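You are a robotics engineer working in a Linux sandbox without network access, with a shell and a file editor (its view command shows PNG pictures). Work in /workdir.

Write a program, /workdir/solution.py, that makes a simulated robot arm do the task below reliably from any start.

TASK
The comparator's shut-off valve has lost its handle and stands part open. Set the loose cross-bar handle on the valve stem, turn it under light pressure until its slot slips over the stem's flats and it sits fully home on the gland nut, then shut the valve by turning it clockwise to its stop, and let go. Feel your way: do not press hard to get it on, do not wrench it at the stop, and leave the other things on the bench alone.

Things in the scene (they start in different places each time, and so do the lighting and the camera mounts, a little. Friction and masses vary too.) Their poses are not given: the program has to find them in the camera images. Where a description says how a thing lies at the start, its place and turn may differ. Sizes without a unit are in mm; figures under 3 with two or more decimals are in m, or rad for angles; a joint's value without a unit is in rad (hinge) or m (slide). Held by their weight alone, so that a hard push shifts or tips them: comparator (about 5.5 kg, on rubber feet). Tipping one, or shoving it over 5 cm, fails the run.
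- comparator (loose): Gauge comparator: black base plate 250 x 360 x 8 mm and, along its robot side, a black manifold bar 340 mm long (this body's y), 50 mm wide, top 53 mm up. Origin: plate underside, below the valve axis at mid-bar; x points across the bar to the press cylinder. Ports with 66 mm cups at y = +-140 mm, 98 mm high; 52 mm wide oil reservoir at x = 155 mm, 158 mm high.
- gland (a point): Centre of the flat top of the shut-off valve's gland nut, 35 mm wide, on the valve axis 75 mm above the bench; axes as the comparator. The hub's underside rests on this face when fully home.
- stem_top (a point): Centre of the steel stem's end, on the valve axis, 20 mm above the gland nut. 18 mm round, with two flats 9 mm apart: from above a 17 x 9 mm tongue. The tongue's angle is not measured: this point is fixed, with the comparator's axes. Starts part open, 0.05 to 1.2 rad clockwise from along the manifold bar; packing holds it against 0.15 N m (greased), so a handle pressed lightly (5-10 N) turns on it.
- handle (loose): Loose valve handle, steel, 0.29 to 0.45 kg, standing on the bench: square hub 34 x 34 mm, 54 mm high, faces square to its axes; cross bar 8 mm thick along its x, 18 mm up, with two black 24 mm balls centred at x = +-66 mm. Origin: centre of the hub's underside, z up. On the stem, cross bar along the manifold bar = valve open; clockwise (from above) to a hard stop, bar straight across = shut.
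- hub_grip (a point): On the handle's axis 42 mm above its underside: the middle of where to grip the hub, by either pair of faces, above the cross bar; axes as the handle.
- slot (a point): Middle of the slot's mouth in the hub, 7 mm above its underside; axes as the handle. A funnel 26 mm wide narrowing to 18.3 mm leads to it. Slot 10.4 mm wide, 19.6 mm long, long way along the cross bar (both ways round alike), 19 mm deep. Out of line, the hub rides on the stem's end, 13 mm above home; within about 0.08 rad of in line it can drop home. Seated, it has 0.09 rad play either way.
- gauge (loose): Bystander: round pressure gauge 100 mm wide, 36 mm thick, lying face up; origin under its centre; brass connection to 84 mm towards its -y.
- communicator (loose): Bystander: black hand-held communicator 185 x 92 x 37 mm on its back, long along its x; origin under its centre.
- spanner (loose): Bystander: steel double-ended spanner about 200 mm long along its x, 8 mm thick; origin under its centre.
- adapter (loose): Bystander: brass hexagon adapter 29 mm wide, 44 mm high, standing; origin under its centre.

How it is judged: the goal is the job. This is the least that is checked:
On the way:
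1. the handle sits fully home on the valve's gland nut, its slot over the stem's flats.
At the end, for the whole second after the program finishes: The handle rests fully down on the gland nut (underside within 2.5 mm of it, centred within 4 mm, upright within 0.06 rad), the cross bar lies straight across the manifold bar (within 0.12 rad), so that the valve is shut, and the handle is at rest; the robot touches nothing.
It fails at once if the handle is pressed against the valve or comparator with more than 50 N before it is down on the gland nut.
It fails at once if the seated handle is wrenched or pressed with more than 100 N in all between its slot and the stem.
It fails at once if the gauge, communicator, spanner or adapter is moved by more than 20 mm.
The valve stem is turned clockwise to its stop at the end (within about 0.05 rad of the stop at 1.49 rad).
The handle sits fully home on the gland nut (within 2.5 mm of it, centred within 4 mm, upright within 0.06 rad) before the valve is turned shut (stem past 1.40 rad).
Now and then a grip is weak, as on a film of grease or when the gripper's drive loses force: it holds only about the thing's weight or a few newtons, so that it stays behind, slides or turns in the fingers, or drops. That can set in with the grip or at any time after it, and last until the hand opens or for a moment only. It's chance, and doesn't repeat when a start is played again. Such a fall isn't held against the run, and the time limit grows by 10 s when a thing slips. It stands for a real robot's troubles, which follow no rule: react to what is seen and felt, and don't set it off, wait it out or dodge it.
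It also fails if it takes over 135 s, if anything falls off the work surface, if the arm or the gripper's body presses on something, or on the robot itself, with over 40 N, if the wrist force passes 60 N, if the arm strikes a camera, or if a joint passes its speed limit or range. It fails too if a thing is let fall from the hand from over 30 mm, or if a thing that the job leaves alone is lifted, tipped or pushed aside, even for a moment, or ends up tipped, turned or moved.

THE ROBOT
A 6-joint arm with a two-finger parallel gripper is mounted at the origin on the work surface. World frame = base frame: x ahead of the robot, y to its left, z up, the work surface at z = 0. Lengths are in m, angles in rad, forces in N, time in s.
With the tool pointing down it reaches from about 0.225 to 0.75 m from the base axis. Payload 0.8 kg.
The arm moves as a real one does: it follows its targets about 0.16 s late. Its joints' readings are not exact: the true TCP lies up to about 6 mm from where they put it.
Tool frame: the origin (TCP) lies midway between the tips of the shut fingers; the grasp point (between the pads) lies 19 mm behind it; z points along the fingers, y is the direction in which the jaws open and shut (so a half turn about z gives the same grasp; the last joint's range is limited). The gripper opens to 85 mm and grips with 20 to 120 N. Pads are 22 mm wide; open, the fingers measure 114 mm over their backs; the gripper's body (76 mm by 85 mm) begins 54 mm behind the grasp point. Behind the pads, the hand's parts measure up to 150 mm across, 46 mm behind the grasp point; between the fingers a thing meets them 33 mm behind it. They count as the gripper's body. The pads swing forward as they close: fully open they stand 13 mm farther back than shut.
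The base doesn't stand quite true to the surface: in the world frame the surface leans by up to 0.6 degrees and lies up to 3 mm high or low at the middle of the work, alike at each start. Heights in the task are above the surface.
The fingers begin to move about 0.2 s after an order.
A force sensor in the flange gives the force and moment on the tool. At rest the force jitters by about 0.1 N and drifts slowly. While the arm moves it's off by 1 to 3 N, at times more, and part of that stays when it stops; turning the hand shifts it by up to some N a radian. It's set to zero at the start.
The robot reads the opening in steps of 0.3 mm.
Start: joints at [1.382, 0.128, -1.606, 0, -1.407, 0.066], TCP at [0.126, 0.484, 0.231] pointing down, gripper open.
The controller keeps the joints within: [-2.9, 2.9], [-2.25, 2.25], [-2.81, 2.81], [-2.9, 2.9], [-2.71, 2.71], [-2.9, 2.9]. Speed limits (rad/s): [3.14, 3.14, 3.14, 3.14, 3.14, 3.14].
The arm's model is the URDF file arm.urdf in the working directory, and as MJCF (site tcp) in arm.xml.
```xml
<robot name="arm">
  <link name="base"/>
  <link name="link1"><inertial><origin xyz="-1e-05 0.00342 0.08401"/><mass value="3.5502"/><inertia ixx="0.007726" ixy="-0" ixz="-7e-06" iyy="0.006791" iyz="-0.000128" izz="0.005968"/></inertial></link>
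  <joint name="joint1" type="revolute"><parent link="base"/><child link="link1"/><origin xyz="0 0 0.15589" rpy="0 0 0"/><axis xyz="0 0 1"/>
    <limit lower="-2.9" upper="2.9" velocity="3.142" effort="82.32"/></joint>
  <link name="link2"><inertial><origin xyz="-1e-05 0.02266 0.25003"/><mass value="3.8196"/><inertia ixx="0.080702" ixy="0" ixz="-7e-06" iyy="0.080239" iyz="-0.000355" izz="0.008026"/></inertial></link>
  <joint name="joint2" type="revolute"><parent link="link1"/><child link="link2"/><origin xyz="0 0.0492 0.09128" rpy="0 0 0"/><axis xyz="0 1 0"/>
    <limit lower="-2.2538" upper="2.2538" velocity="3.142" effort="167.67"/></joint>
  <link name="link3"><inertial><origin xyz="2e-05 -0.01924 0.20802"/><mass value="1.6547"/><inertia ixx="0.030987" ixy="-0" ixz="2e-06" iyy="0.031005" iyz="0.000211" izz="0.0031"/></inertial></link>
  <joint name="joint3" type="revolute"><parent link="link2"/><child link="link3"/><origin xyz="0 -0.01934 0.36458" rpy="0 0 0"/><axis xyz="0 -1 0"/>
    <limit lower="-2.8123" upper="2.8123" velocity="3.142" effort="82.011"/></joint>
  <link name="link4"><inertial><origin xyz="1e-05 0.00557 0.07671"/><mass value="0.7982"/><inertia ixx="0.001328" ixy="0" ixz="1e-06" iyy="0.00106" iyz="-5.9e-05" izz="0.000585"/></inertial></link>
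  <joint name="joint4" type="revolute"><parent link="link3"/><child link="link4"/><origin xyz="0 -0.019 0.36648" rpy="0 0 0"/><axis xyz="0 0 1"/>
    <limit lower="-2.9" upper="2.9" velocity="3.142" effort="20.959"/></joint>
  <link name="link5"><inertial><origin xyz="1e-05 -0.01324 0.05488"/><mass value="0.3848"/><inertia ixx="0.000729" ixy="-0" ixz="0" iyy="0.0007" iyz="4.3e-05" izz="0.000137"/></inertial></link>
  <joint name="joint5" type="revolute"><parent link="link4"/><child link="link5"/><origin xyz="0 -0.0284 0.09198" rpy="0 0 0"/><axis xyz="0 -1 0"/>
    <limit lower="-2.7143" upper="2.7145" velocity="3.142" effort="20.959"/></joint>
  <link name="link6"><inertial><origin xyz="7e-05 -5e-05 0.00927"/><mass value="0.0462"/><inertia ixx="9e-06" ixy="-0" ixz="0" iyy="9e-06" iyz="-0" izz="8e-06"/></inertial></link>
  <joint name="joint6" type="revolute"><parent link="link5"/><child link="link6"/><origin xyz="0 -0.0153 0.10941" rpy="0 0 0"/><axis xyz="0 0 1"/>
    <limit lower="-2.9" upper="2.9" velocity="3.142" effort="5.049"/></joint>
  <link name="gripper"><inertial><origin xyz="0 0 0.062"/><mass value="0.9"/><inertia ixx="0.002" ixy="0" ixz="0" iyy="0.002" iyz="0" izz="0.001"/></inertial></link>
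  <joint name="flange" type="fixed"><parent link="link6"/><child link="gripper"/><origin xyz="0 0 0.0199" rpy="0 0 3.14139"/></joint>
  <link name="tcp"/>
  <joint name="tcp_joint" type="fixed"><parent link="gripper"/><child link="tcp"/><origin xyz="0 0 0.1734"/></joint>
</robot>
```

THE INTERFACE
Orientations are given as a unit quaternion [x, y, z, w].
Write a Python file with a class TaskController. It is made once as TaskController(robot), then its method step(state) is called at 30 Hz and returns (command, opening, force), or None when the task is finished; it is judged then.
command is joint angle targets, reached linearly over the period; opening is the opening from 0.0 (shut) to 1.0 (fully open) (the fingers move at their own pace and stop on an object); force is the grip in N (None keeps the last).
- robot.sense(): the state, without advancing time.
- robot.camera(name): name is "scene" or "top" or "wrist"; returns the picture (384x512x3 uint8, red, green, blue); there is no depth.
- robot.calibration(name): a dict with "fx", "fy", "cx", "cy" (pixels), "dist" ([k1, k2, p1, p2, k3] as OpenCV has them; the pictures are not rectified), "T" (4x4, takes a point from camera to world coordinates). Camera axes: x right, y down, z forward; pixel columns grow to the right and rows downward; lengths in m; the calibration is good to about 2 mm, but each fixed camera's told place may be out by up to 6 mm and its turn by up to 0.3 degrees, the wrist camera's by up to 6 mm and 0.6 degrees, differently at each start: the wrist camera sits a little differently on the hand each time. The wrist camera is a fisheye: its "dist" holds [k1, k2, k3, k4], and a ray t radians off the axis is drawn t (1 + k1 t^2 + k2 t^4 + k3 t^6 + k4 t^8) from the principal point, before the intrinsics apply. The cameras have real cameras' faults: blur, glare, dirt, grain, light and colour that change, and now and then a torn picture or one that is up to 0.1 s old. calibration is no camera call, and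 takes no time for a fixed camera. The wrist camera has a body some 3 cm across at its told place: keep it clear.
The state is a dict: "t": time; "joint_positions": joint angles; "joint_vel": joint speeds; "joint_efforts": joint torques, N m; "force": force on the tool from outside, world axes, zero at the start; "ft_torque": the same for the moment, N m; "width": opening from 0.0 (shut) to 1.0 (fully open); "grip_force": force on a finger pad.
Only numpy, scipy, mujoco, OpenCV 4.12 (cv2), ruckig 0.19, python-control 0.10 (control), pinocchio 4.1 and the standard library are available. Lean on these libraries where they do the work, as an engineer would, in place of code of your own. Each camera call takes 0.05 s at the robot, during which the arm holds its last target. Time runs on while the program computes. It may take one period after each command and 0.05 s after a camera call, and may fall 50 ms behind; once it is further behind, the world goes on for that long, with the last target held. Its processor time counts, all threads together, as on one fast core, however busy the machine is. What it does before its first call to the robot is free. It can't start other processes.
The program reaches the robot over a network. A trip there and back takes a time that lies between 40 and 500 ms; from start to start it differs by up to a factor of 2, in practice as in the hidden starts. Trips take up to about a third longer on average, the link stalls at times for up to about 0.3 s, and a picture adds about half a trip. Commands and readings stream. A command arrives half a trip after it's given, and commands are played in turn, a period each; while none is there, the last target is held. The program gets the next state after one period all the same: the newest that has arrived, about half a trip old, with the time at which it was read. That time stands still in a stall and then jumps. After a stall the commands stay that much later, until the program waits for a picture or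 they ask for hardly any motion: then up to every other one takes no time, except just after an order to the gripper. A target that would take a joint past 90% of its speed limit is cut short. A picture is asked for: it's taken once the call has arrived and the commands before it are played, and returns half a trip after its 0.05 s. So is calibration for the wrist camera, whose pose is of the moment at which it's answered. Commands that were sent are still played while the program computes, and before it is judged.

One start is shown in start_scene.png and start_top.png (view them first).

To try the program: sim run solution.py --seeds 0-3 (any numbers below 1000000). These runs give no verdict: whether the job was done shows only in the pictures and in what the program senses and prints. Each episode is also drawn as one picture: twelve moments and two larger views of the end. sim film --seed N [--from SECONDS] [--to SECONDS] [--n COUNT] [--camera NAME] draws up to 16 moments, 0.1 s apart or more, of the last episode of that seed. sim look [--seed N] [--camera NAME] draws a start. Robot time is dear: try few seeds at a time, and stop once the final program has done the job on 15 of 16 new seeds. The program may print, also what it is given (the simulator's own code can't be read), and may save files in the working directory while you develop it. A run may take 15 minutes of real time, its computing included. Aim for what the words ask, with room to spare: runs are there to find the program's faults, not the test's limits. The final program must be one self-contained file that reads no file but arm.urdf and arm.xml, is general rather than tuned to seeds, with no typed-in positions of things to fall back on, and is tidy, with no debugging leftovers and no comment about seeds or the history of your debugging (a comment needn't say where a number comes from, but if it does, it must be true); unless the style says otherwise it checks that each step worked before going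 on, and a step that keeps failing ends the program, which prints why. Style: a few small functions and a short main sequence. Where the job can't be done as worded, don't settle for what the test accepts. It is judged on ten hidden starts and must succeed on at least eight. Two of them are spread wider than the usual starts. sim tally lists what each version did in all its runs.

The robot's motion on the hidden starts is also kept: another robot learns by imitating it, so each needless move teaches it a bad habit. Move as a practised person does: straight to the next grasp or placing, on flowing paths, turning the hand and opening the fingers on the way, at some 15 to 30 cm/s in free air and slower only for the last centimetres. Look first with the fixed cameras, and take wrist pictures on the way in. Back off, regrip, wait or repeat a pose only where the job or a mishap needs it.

```bash
cd /workdir; ls -la; cat arm.xml; sim --help; nproc
```

View /workdir/start_scene.png

View /workdir/start_top.png

```text
total 528
drwxr-xr-x  3 agent agent   4096 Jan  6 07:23 .
drwxr-xr-x 23 root  root    4096 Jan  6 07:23 ..
-rw-r--r--  1 agent agent   3029 Jan  1  1970 arm.urdf
-rw-r--r--  1 agent agent   2066 Jan  1  1970 arm.xml
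drwxr-xr-x  2 agent agent   4096 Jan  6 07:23 pics
-rw-r--r--  1 agent agent 239456 Jan  1  1970 start_scene.png
-rw-r--r--  1 agent agent 278120 Jan  1  1970 start_top.png
<mujoco model="arm">
  <compiler angle="radian" eulerseq="XYZ"/>
  <worldbody>
    <body name="link1" pos="0 0 0.15589" euler="0 0 0">
      <joint name="joint1" axis="0 0 1" range="-2.9 2.9" armature="1.72"/>
      <inertial pos="-1e-05 0.00342 0.08401" mass="3.5502" fullinertia="0.007726 0.006791 0.005968 -0 -7e-06 -0.000128"/>
      <body name="link2" pos="0 0.0492 0.09128" euler="0 0 0">
        <joint name="joint2" axis="0 1 0" range="-2.2538 2.2538" armature="4.19"/>
        <inertial pos="-1e-05 0.02266 0.25003" mass="3.8196" fullinertia="0.080702 0.080239 0.008026 0 -7e-06 -0.000355"/>
        <body name="link3" pos="0 -0.01934 0.36458" euler="0 0 0">
          <joint name="joint3" axis="0 -1 0" range="-2.8123 2.8123" armature="1.53"/>
          <inertial pos="2e-05 -0.01924 0.20802" mass="1.6547" fullinertia="0.030987 0.031005 0.0031 -0 2e-06 0.000211"/>
          <body name="link4" pos="0 -0.019 0.36648" euler="0 0 0">
            <joint name="joint4" axis="0 0 1" range="-2.9 2.9" armature="0.281"/>
            <inertial pos="1e-05 0.00557 0.07671" mass="0.7982" fullinertia="0.001328 0.00106 0.000585 0 1e-06 -5.9e-05"/>
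            <body name="link5" pos="0 -0.0284 0.09198" euler="0 0 0">
              <joint name="joint5" axis="0 -1 0" range="-2.7143 2.7145" armature="0.278"/>
              <inertial pos="1e-05 -0.01324 0.05488" mass="0.3848" fullinertia="0.000729 0.0007 0.000137 -0 0 4.3e-05"/>
              <body name="link6" pos="0 -0.0153 0.10941" euler="0 0 0">
                <joint name="joint6" axis="0 0 1" range="-2.9 2.9" armature="0.0121"/>
                <inertial pos="7e-05 -5e-05 0.00927" mass="0.0462" fullinertia="9e-06 9e-06 8e-06 -0 0 -0"/>
                <body name="gripper" pos="0 0 0.0199" euler="0 0 3.14139">
                  <inertial pos="0 0 0.062" mass="0.9" diaginertia="0.002 0.002 0.001"/>
                  <site name="tcp" pos="0 0 0.1734"/>
                </body>
              </body>
            </body>
          </body>
        </body>
      </body>
    </body>
  </worldbody>
</mujoco>usage: sim [-h] {run,look,film,tally} ...

positional arguments:
  {run,look,film,tally}

options:
  -h, --help            show this help message and exit
4
```

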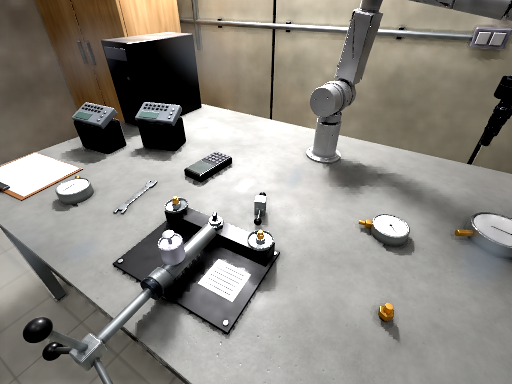

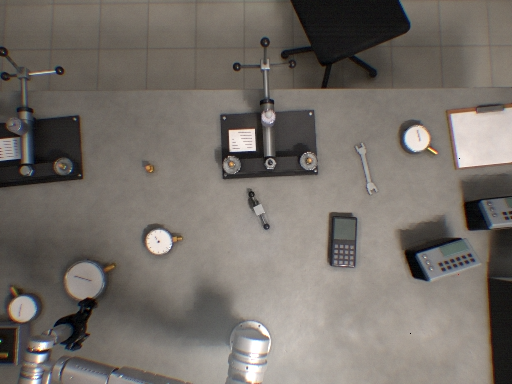

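```bash
cd /workdir; for c in run look film tally; do sim $c -h; done; for s in 1 2 3; do sim look --seed $s --camera top; done; sim look --seed 1 --camera wrist; ls pics
```

```text
usage: sim run [-h] [--seeds SEEDS] [--film] program

positional arguments:
  program

options:
  -h, --help     show this help message and exit
  --seeds SEEDS
  --film
usage: sim look [-h] [--seed SEED] [--camera CAMERA]

options:
  -h, --help       show this help message and exit
  --seed SEED
  --camera CAMERA
usage: sim film [-h] [--seed SEED] [--from START] [--to STOP] [--n N]
                [--camera CAMERA]

options:
  -h, --help       show this help message and exit
  --seed SEED
  --from START
  --to STOP
  --n N
  --camera CAMERA
usage: sim tally [-h] [program]

positional arguments:
  program

options:
  -h, --help  show this help message and exit
picture: /workdir/pics/look_1.png
picture: /workdir/pics/look_2.png
picture: /workdir/pics/look_3.png
picture: /workdir/pics/look_4.png
look_1.png
look_2.png
look_3.png
look_4.png
```

View /workdir/pics/look_1.png

View /workdir/pics/look_2.png

View /workdir/pics/look_3.png

View /workdir/pics/look_4.png

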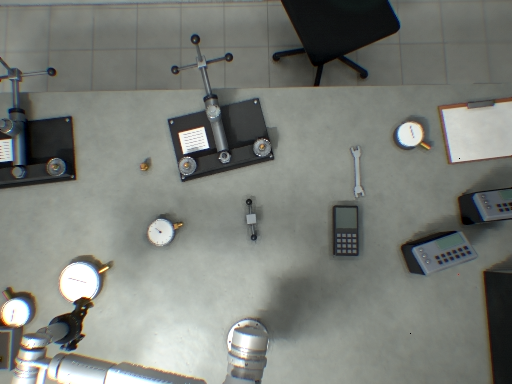

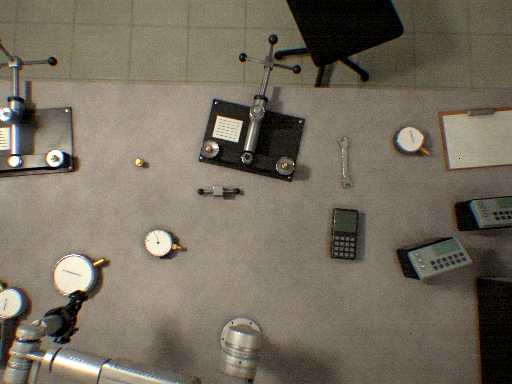

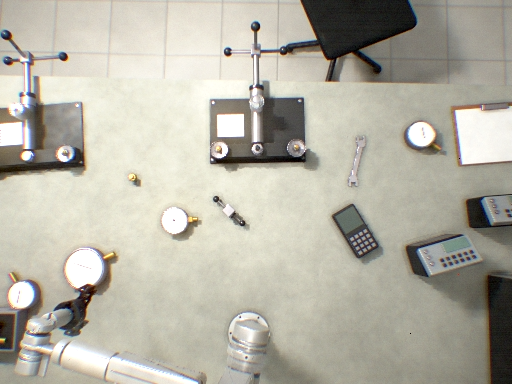

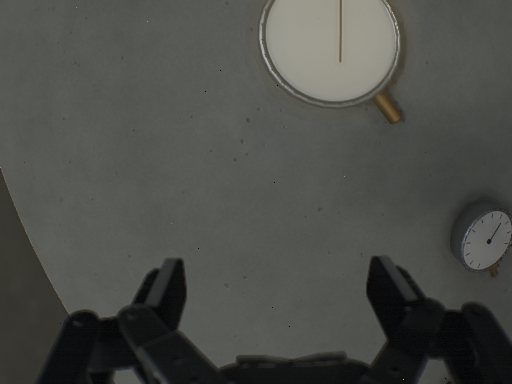

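```bash
cd /workdir; mkdir -p data dev; cat > dev/probe0.py <<'E'
import numpy as np, pickle, glob, time
class TaskController:
    def __init__(s, robot):
        s.r=robot
        d={}
        d['state']=robot.sense(); print(d['state'])
        for c in ('top','scene','wrist'):
            d[c]=robot.camera(c); print(c, robot.sense()['t'])
            d[c+'_cal']=robot.calibration(c); print(c, robot.sense()['t'])
        n=len(glob.glob('/workdir/data/p0_*.pkl'))
        if n==0: print([d[c+'_cal'] for c in ('top','scene','wrist')])
        import os
        pickle.dump(d,open('/workdir/data/p0_%d.pkl'%int(d['top'].astype(int).sum()),'wb'))
    def step(s,st): return None
E
time sim run dev/probe0.py --seeds 0-1; ls data pics
```

```text
seed 0: ran (3.0 s)
  peaks (forces smoothed over 0.04 s; joint_speed as a share of its limit): {'wrist_N': 0.02, 'joint_speed': 0.0}
  printed:
    {'t': 0.0, 'joint_positions': array([ 1.38167740e+00,  1.28612357e-01, -1.60639617e+00,  1.38681705e-04,
           -1.40698883e+00,  6.58551110e-02]), 'joint_vel': array([ 6.66146025e-04, -4.28690832e-04, -1.18329739e-03, -9.53841351e-04,
           -1.06069771e-03,  7.94827833e-07]), 'joint_efforts': array([ 8.29831612e-02, -1.57311250e+01,  1.38678219e+01, -4.97572788e-01,
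           -1.41217683e-02,  1.90116570e-03]), 'force': array([0., 0., 0.]), 'ft_torque': array([-7.71644421e-05, -1.08572835e-03,  6.56768371e-04]), 'grip_force': 0.0, 'width': 1.0014754098360654}
    top 0.325
    top 0.325
    scene 0.825
    scene 0.825
    wrist 1.2917
    wrist 1.5583
seed 1: ran (3.63 s)
  peaks (forces smoothed over 0.04 s; joint_speed as a share of its limit): {'wrist_N': 0.02, 'joint_speed': 0.0}
  printed:
    {'t': 0.0, 'joint_positions': array([ 1.38169821e+00,  1.28631435e-01, -1.60642520e+00,  1.17960492e-04,
           -1.40698295e+00,  6.59101735e-02]), 'joint_vel': array([-0.0003456 ,  0.00028452, -0.00096751, -0.00040582,  0.00175468,
            0.00127739]), 'joint_efforts': array([ 8.40094919e-02, -1.57373313e+01,  1.38701643e+01, -4.96869927e-01,
           -8.89181521e-03,  4.41539534e-03]), 'force': array([0., 0., 0.]), 'ft_torque': array([0.01258421, 0.00838899, 0.00474187]), 'grip_force': 0.0, 'width': 1.0014754098360654}
    top 0.4167
    top 0.4167
    scene 1.0917
    scene 1.0917
    wrist 1.7083
    wrist 2.1583
    [{'fx': 407.28000000000003, 'fy': 407.28000000000003, 'cx': 253.74, 'cy': 197.18, 'dist': array([-0.0003,  0.    ,  0.    ,  0.    ,  0.    ]), 'T': array([[-0.02002263, -0.99152014,  0.12840138,  0.31669403],
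           [-0.99977934,  0.02067252,  0.00373054, -0.02694494],
           [-0.00635328, -0.12829835, -0.99171527,  1.51470414],
           [ 0.        ,  0.        ,  0.        ,  1.        ]])}, {'fx': 269.36888888888893, 'fy': 269.36888888888893, 'cx': 255.5, 'cy': 191.5, 'dist': array([ 0.003 , -0.0001,  0.    ,  0.    ,  0.    ]), 'T': array([[-0.49033161,  0.52880954, -0.69277368,  1.03269972],
           [ 0.87151081,  0.30353978, -0.38513959,  0.28604107],
           [ 0.00661888, -0.79260588, -0.60969838,  0.54340492],
           [ 0.        ,  0.        ,  0.        ,  1.        ]])}, {'fx': 335.44000000000005, 'fy': 335.20000000000005, 'cx': 255.5, 'cy': 191.5, 'dist': array([-0.012,  0.   ,  0.   ,  0.   ]), 'T': array([[ 0.96757256, -0.2395321 , -0.08017301,  0.13309866],
           [-0.25259019, -0.91908802, -0.30244902,  0.56536534],
           [-0.0012398 ,  0.31289229, -0.94978781,  0.37539755],
           [ 0.        ,  0.        ,  0.        ,  1.        ]])}]
2 run
data:
p0_110487413.pkl
p0_72758423.pkl

pics:
look_1.png
look_2.png
look_3.png
look_4.png

real	0m22.307s
user	0m0.073s
sys	0m0.025s
```

```bash
cd /workdir; cat > dev/v0.py <<'E'
import numpy as np, pickle, glob, cv2, mujoco
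np.set_printoptions(precision=4,suppress=True)
m=mujoco.MjModel.from_xml_path('arm.xml'); D=mujoco.MjData(m)
out=[]
for f in sorted(glob.glob('data/p0_*')):
    d=pickle.load(open(f,'rb'))
    D.qpos[:]=d['state']['joint_positions']; mujoco.mj_kinematics(m,D)
    T=np.eye(4);T[:3,:3]=D.site_xmat[0].reshape(3,3);T[:3,3]=D.site_xpos[0]
    print(T);print(np.linalg.inv(T)@d['wrist_cal']['T']); print(d['top_cal'],d['wrist_cal'])
    row=[]
    for c in('top','scene'):
        k=d[c+'_cal']; xs,ys=np.meshgrid(np.arange(0.95,0.15,-.00125),np.arange(.4,-.4,-.00125),indexing='ij')
        P=np.stack([xs,ys,0*xs+.008],-1); Ti=np.linalg.inv(k['T']); p=P@Ti[:3,:3].T+Ti[:3,3]
        row.append(cv2.remap(d[c],(p[...,0]/p[...,2]*k['fx']+k['cx']).astype('f'),(p[...,1]/p[...,2]*k['fy']+k['cy']).astype('f'),cv2.INTER_CUBIC))
    out.append(np.hstack(row))
cv2.imwrite('pics/a.png',np.vstack(out)[...,::-1])
E
python3 dev/v0.py
```

View /workdir/pics/a.png

```text
[[ 0.252   0.9677 -0.0002  0.126 ]
 [ 0.9677 -0.252  -0.0004  0.4839]
 [-0.0004 -0.0001 -1.      0.2311]
 [ 0.      0.      0.      1.    ]]
[[-0.0006 -0.9499 -0.3125  0.0806]
 [ 1.     -0.0002 -0.0012 -0.0137]
 [ 0.0011 -0.3125  0.9499 -0.1444]
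 [ 0.      0.      0.      1.    ]]
{'fx': 407.28000000000003, 'fy': 407.28000000000003, 'cx': 253.74, 'cy': 197.18, 'dist': array([-0.0003,  0.    ,  0.    ,  0.    ,  0.    ]), 'T': array([[-0.0073, -0.9926,  0.1212,  0.3343],
       [-1.    ,  0.0074,  0.0001, -0.0375],
       [-0.001 , -0.1212, -0.9926,  1.4937],
       [ 0.    ,  0.    ,  0.    ,  1.    ]])} {'fx': 335.44000000000005, 'fy': 335.20000000000005, 'cx': 255.5, 'cy': 191.5, 'dist': array([-0.012,  0.   ,  0.   ,  0.   ]), 'T': array([[ 0.9676, -0.2395, -0.0802,  0.1331],
       [-0.2526, -0.9191, -0.3024,  0.5654],
       [-0.0012,  0.3129, -0.9498,  0.3754],
       [ 0.    ,  0.    ,  0.    ,  1.    ]])}
[[ 0.2521  0.9677 -0.0002  0.126 ]
 [ 0.9677 -0.2521 -0.0004  0.4839]
 [-0.0005 -0.0001 -1.      0.2311]
 [ 0.      0.      0.      1.    ]]
[[-0.0005 -0.9499 -0.3125  0.0806]
 [ 1.     -0.0001 -0.0013 -0.0137]
 [ 0.0012 -0.3125  0.9499 -0.1444]
 [ 0.      0.      0.      1.    ]]
{'fx': 407.28000000000003, 'fy': 407.28000000000003, 'cx': 253.74, 'cy': 197.18, 'dist': array([-0.0003,  0.    ,  0.    ,  0.    ,  0.    ]), 'T': array([[-0.02  , -0.9915,  0.1284,  0.3167],
       [-0.9998,  0.0207,  0.0037, -0.0269],
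       [-0.0064, -0.1283, -0.9917,  1.5147],
       [ 0.    ,  0.    ,  0.    ,  1.    ]])} {'fx': 335.44000000000005, 'fy': 335.20000000000005, 'cx': 255.5, 'cy': 191.5, 'dist': array([-0.012,  0.   ,  0.   ,  0.   ]), 'T': array([[ 0.9676, -0.2395, -0.0802,  0.1331],
       [-0.2526, -0.9191, -0.3024,  0.5654],
       [-0.0012,  0.3129, -0.9498,  0.3754],
       [ 0.    ,  0.    ,  0.    ,  1.    ]])}
```

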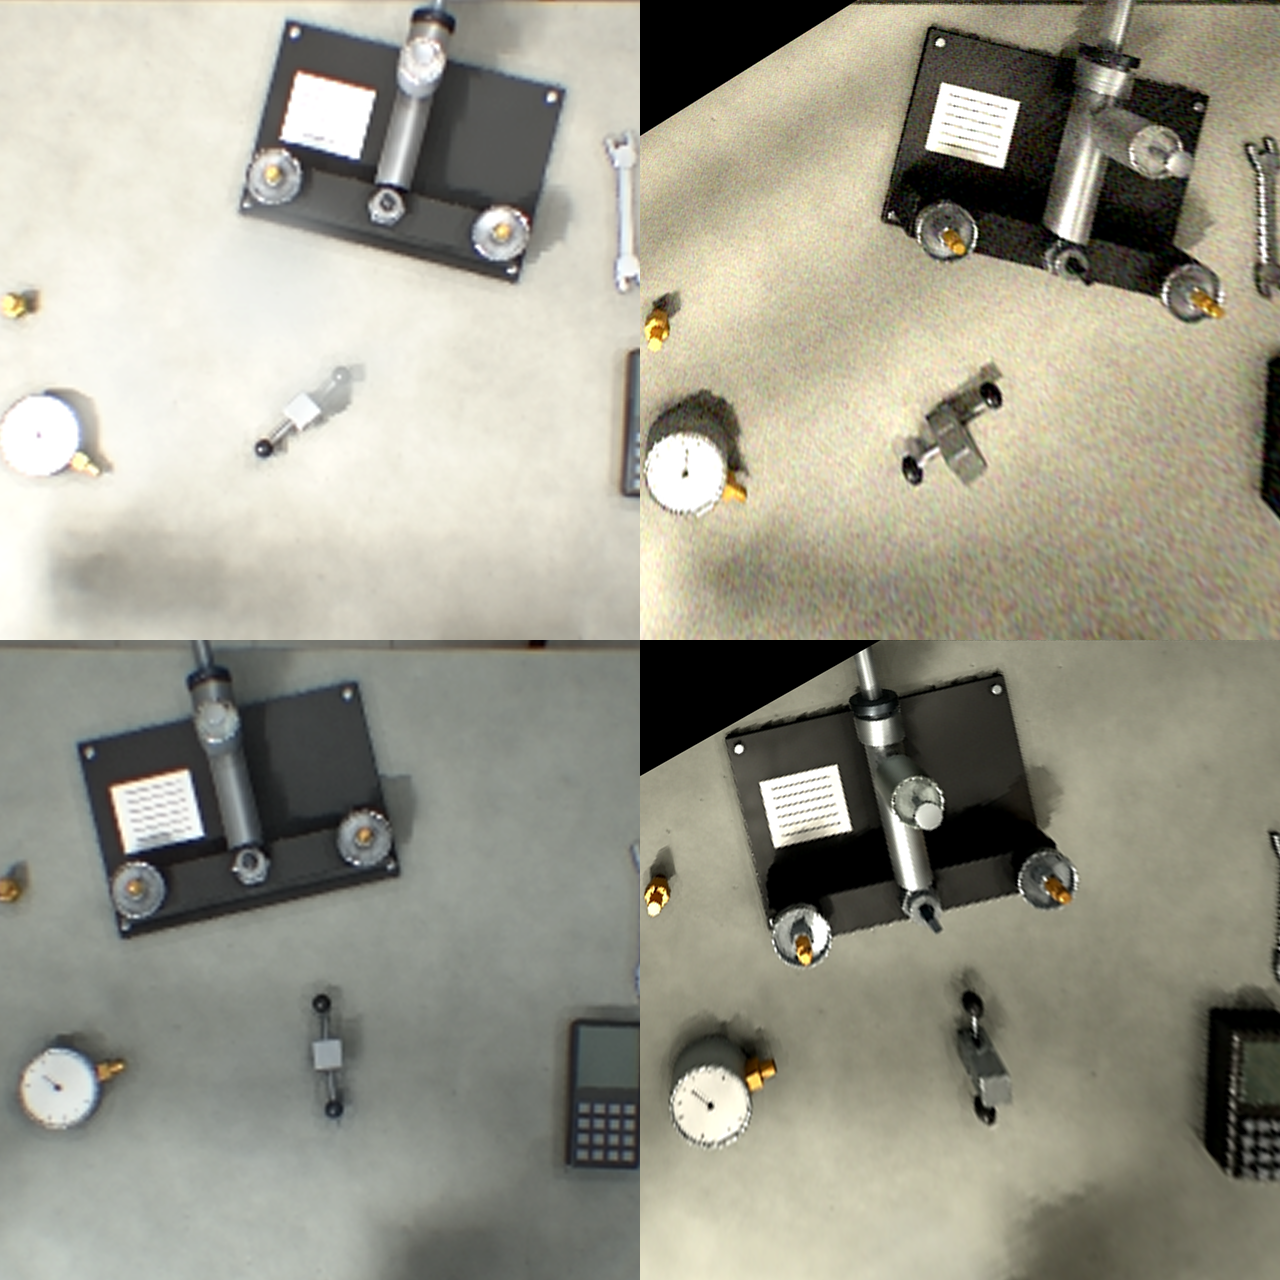

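```bash
cd /workdir; sed -i 's/print(d\[.state.\])/pass/; s/; print(c, robot.sense()\[.t.\])//; /if n==0/d' dev/probe0.py; sim run dev/probe0.py --seeds 2-13 | grep seed; cat > dev/v1.py <<'E'
import numpy as np, pickle, glob, cv2, os
fs=sorted(glob.glob('data/p0_*'),key=os.path.getmtime)
ds=[pickle.load(open(f,'rb')) for f in fs]
for c in ('top','scene','wrist'):
    im=[d[c] for d in ds[2:14]]
    cv2.imwrite('pics/all_%s.png'%c,np.vstack([np.hstack(im[i:i+4]) for i in (0,4,8)])[...,::-1])
E
python3 dev/v1.py
```

View /workdir/pics/all_top.png

View /workdir/pics/all_scene.png

View /workdir/pics/all_wrist.png

```text
seed 2: ran (3.08 s)
seed 3: ran (3.68 s)
seed 4: ran (3.76 s)
seed 5: ran (4.23 s)
seed 6: ran (3.51 s)
seed 7: ran (3.77 s)
seed 8: ran (3.32 s)
seed 9: ran (3.73 s)
seed 10: ran (3.45 s)
seed 11: ran (4.18 s)
seed 12: ran (3.08 s)
seed 13: ran (4.27 s)
```

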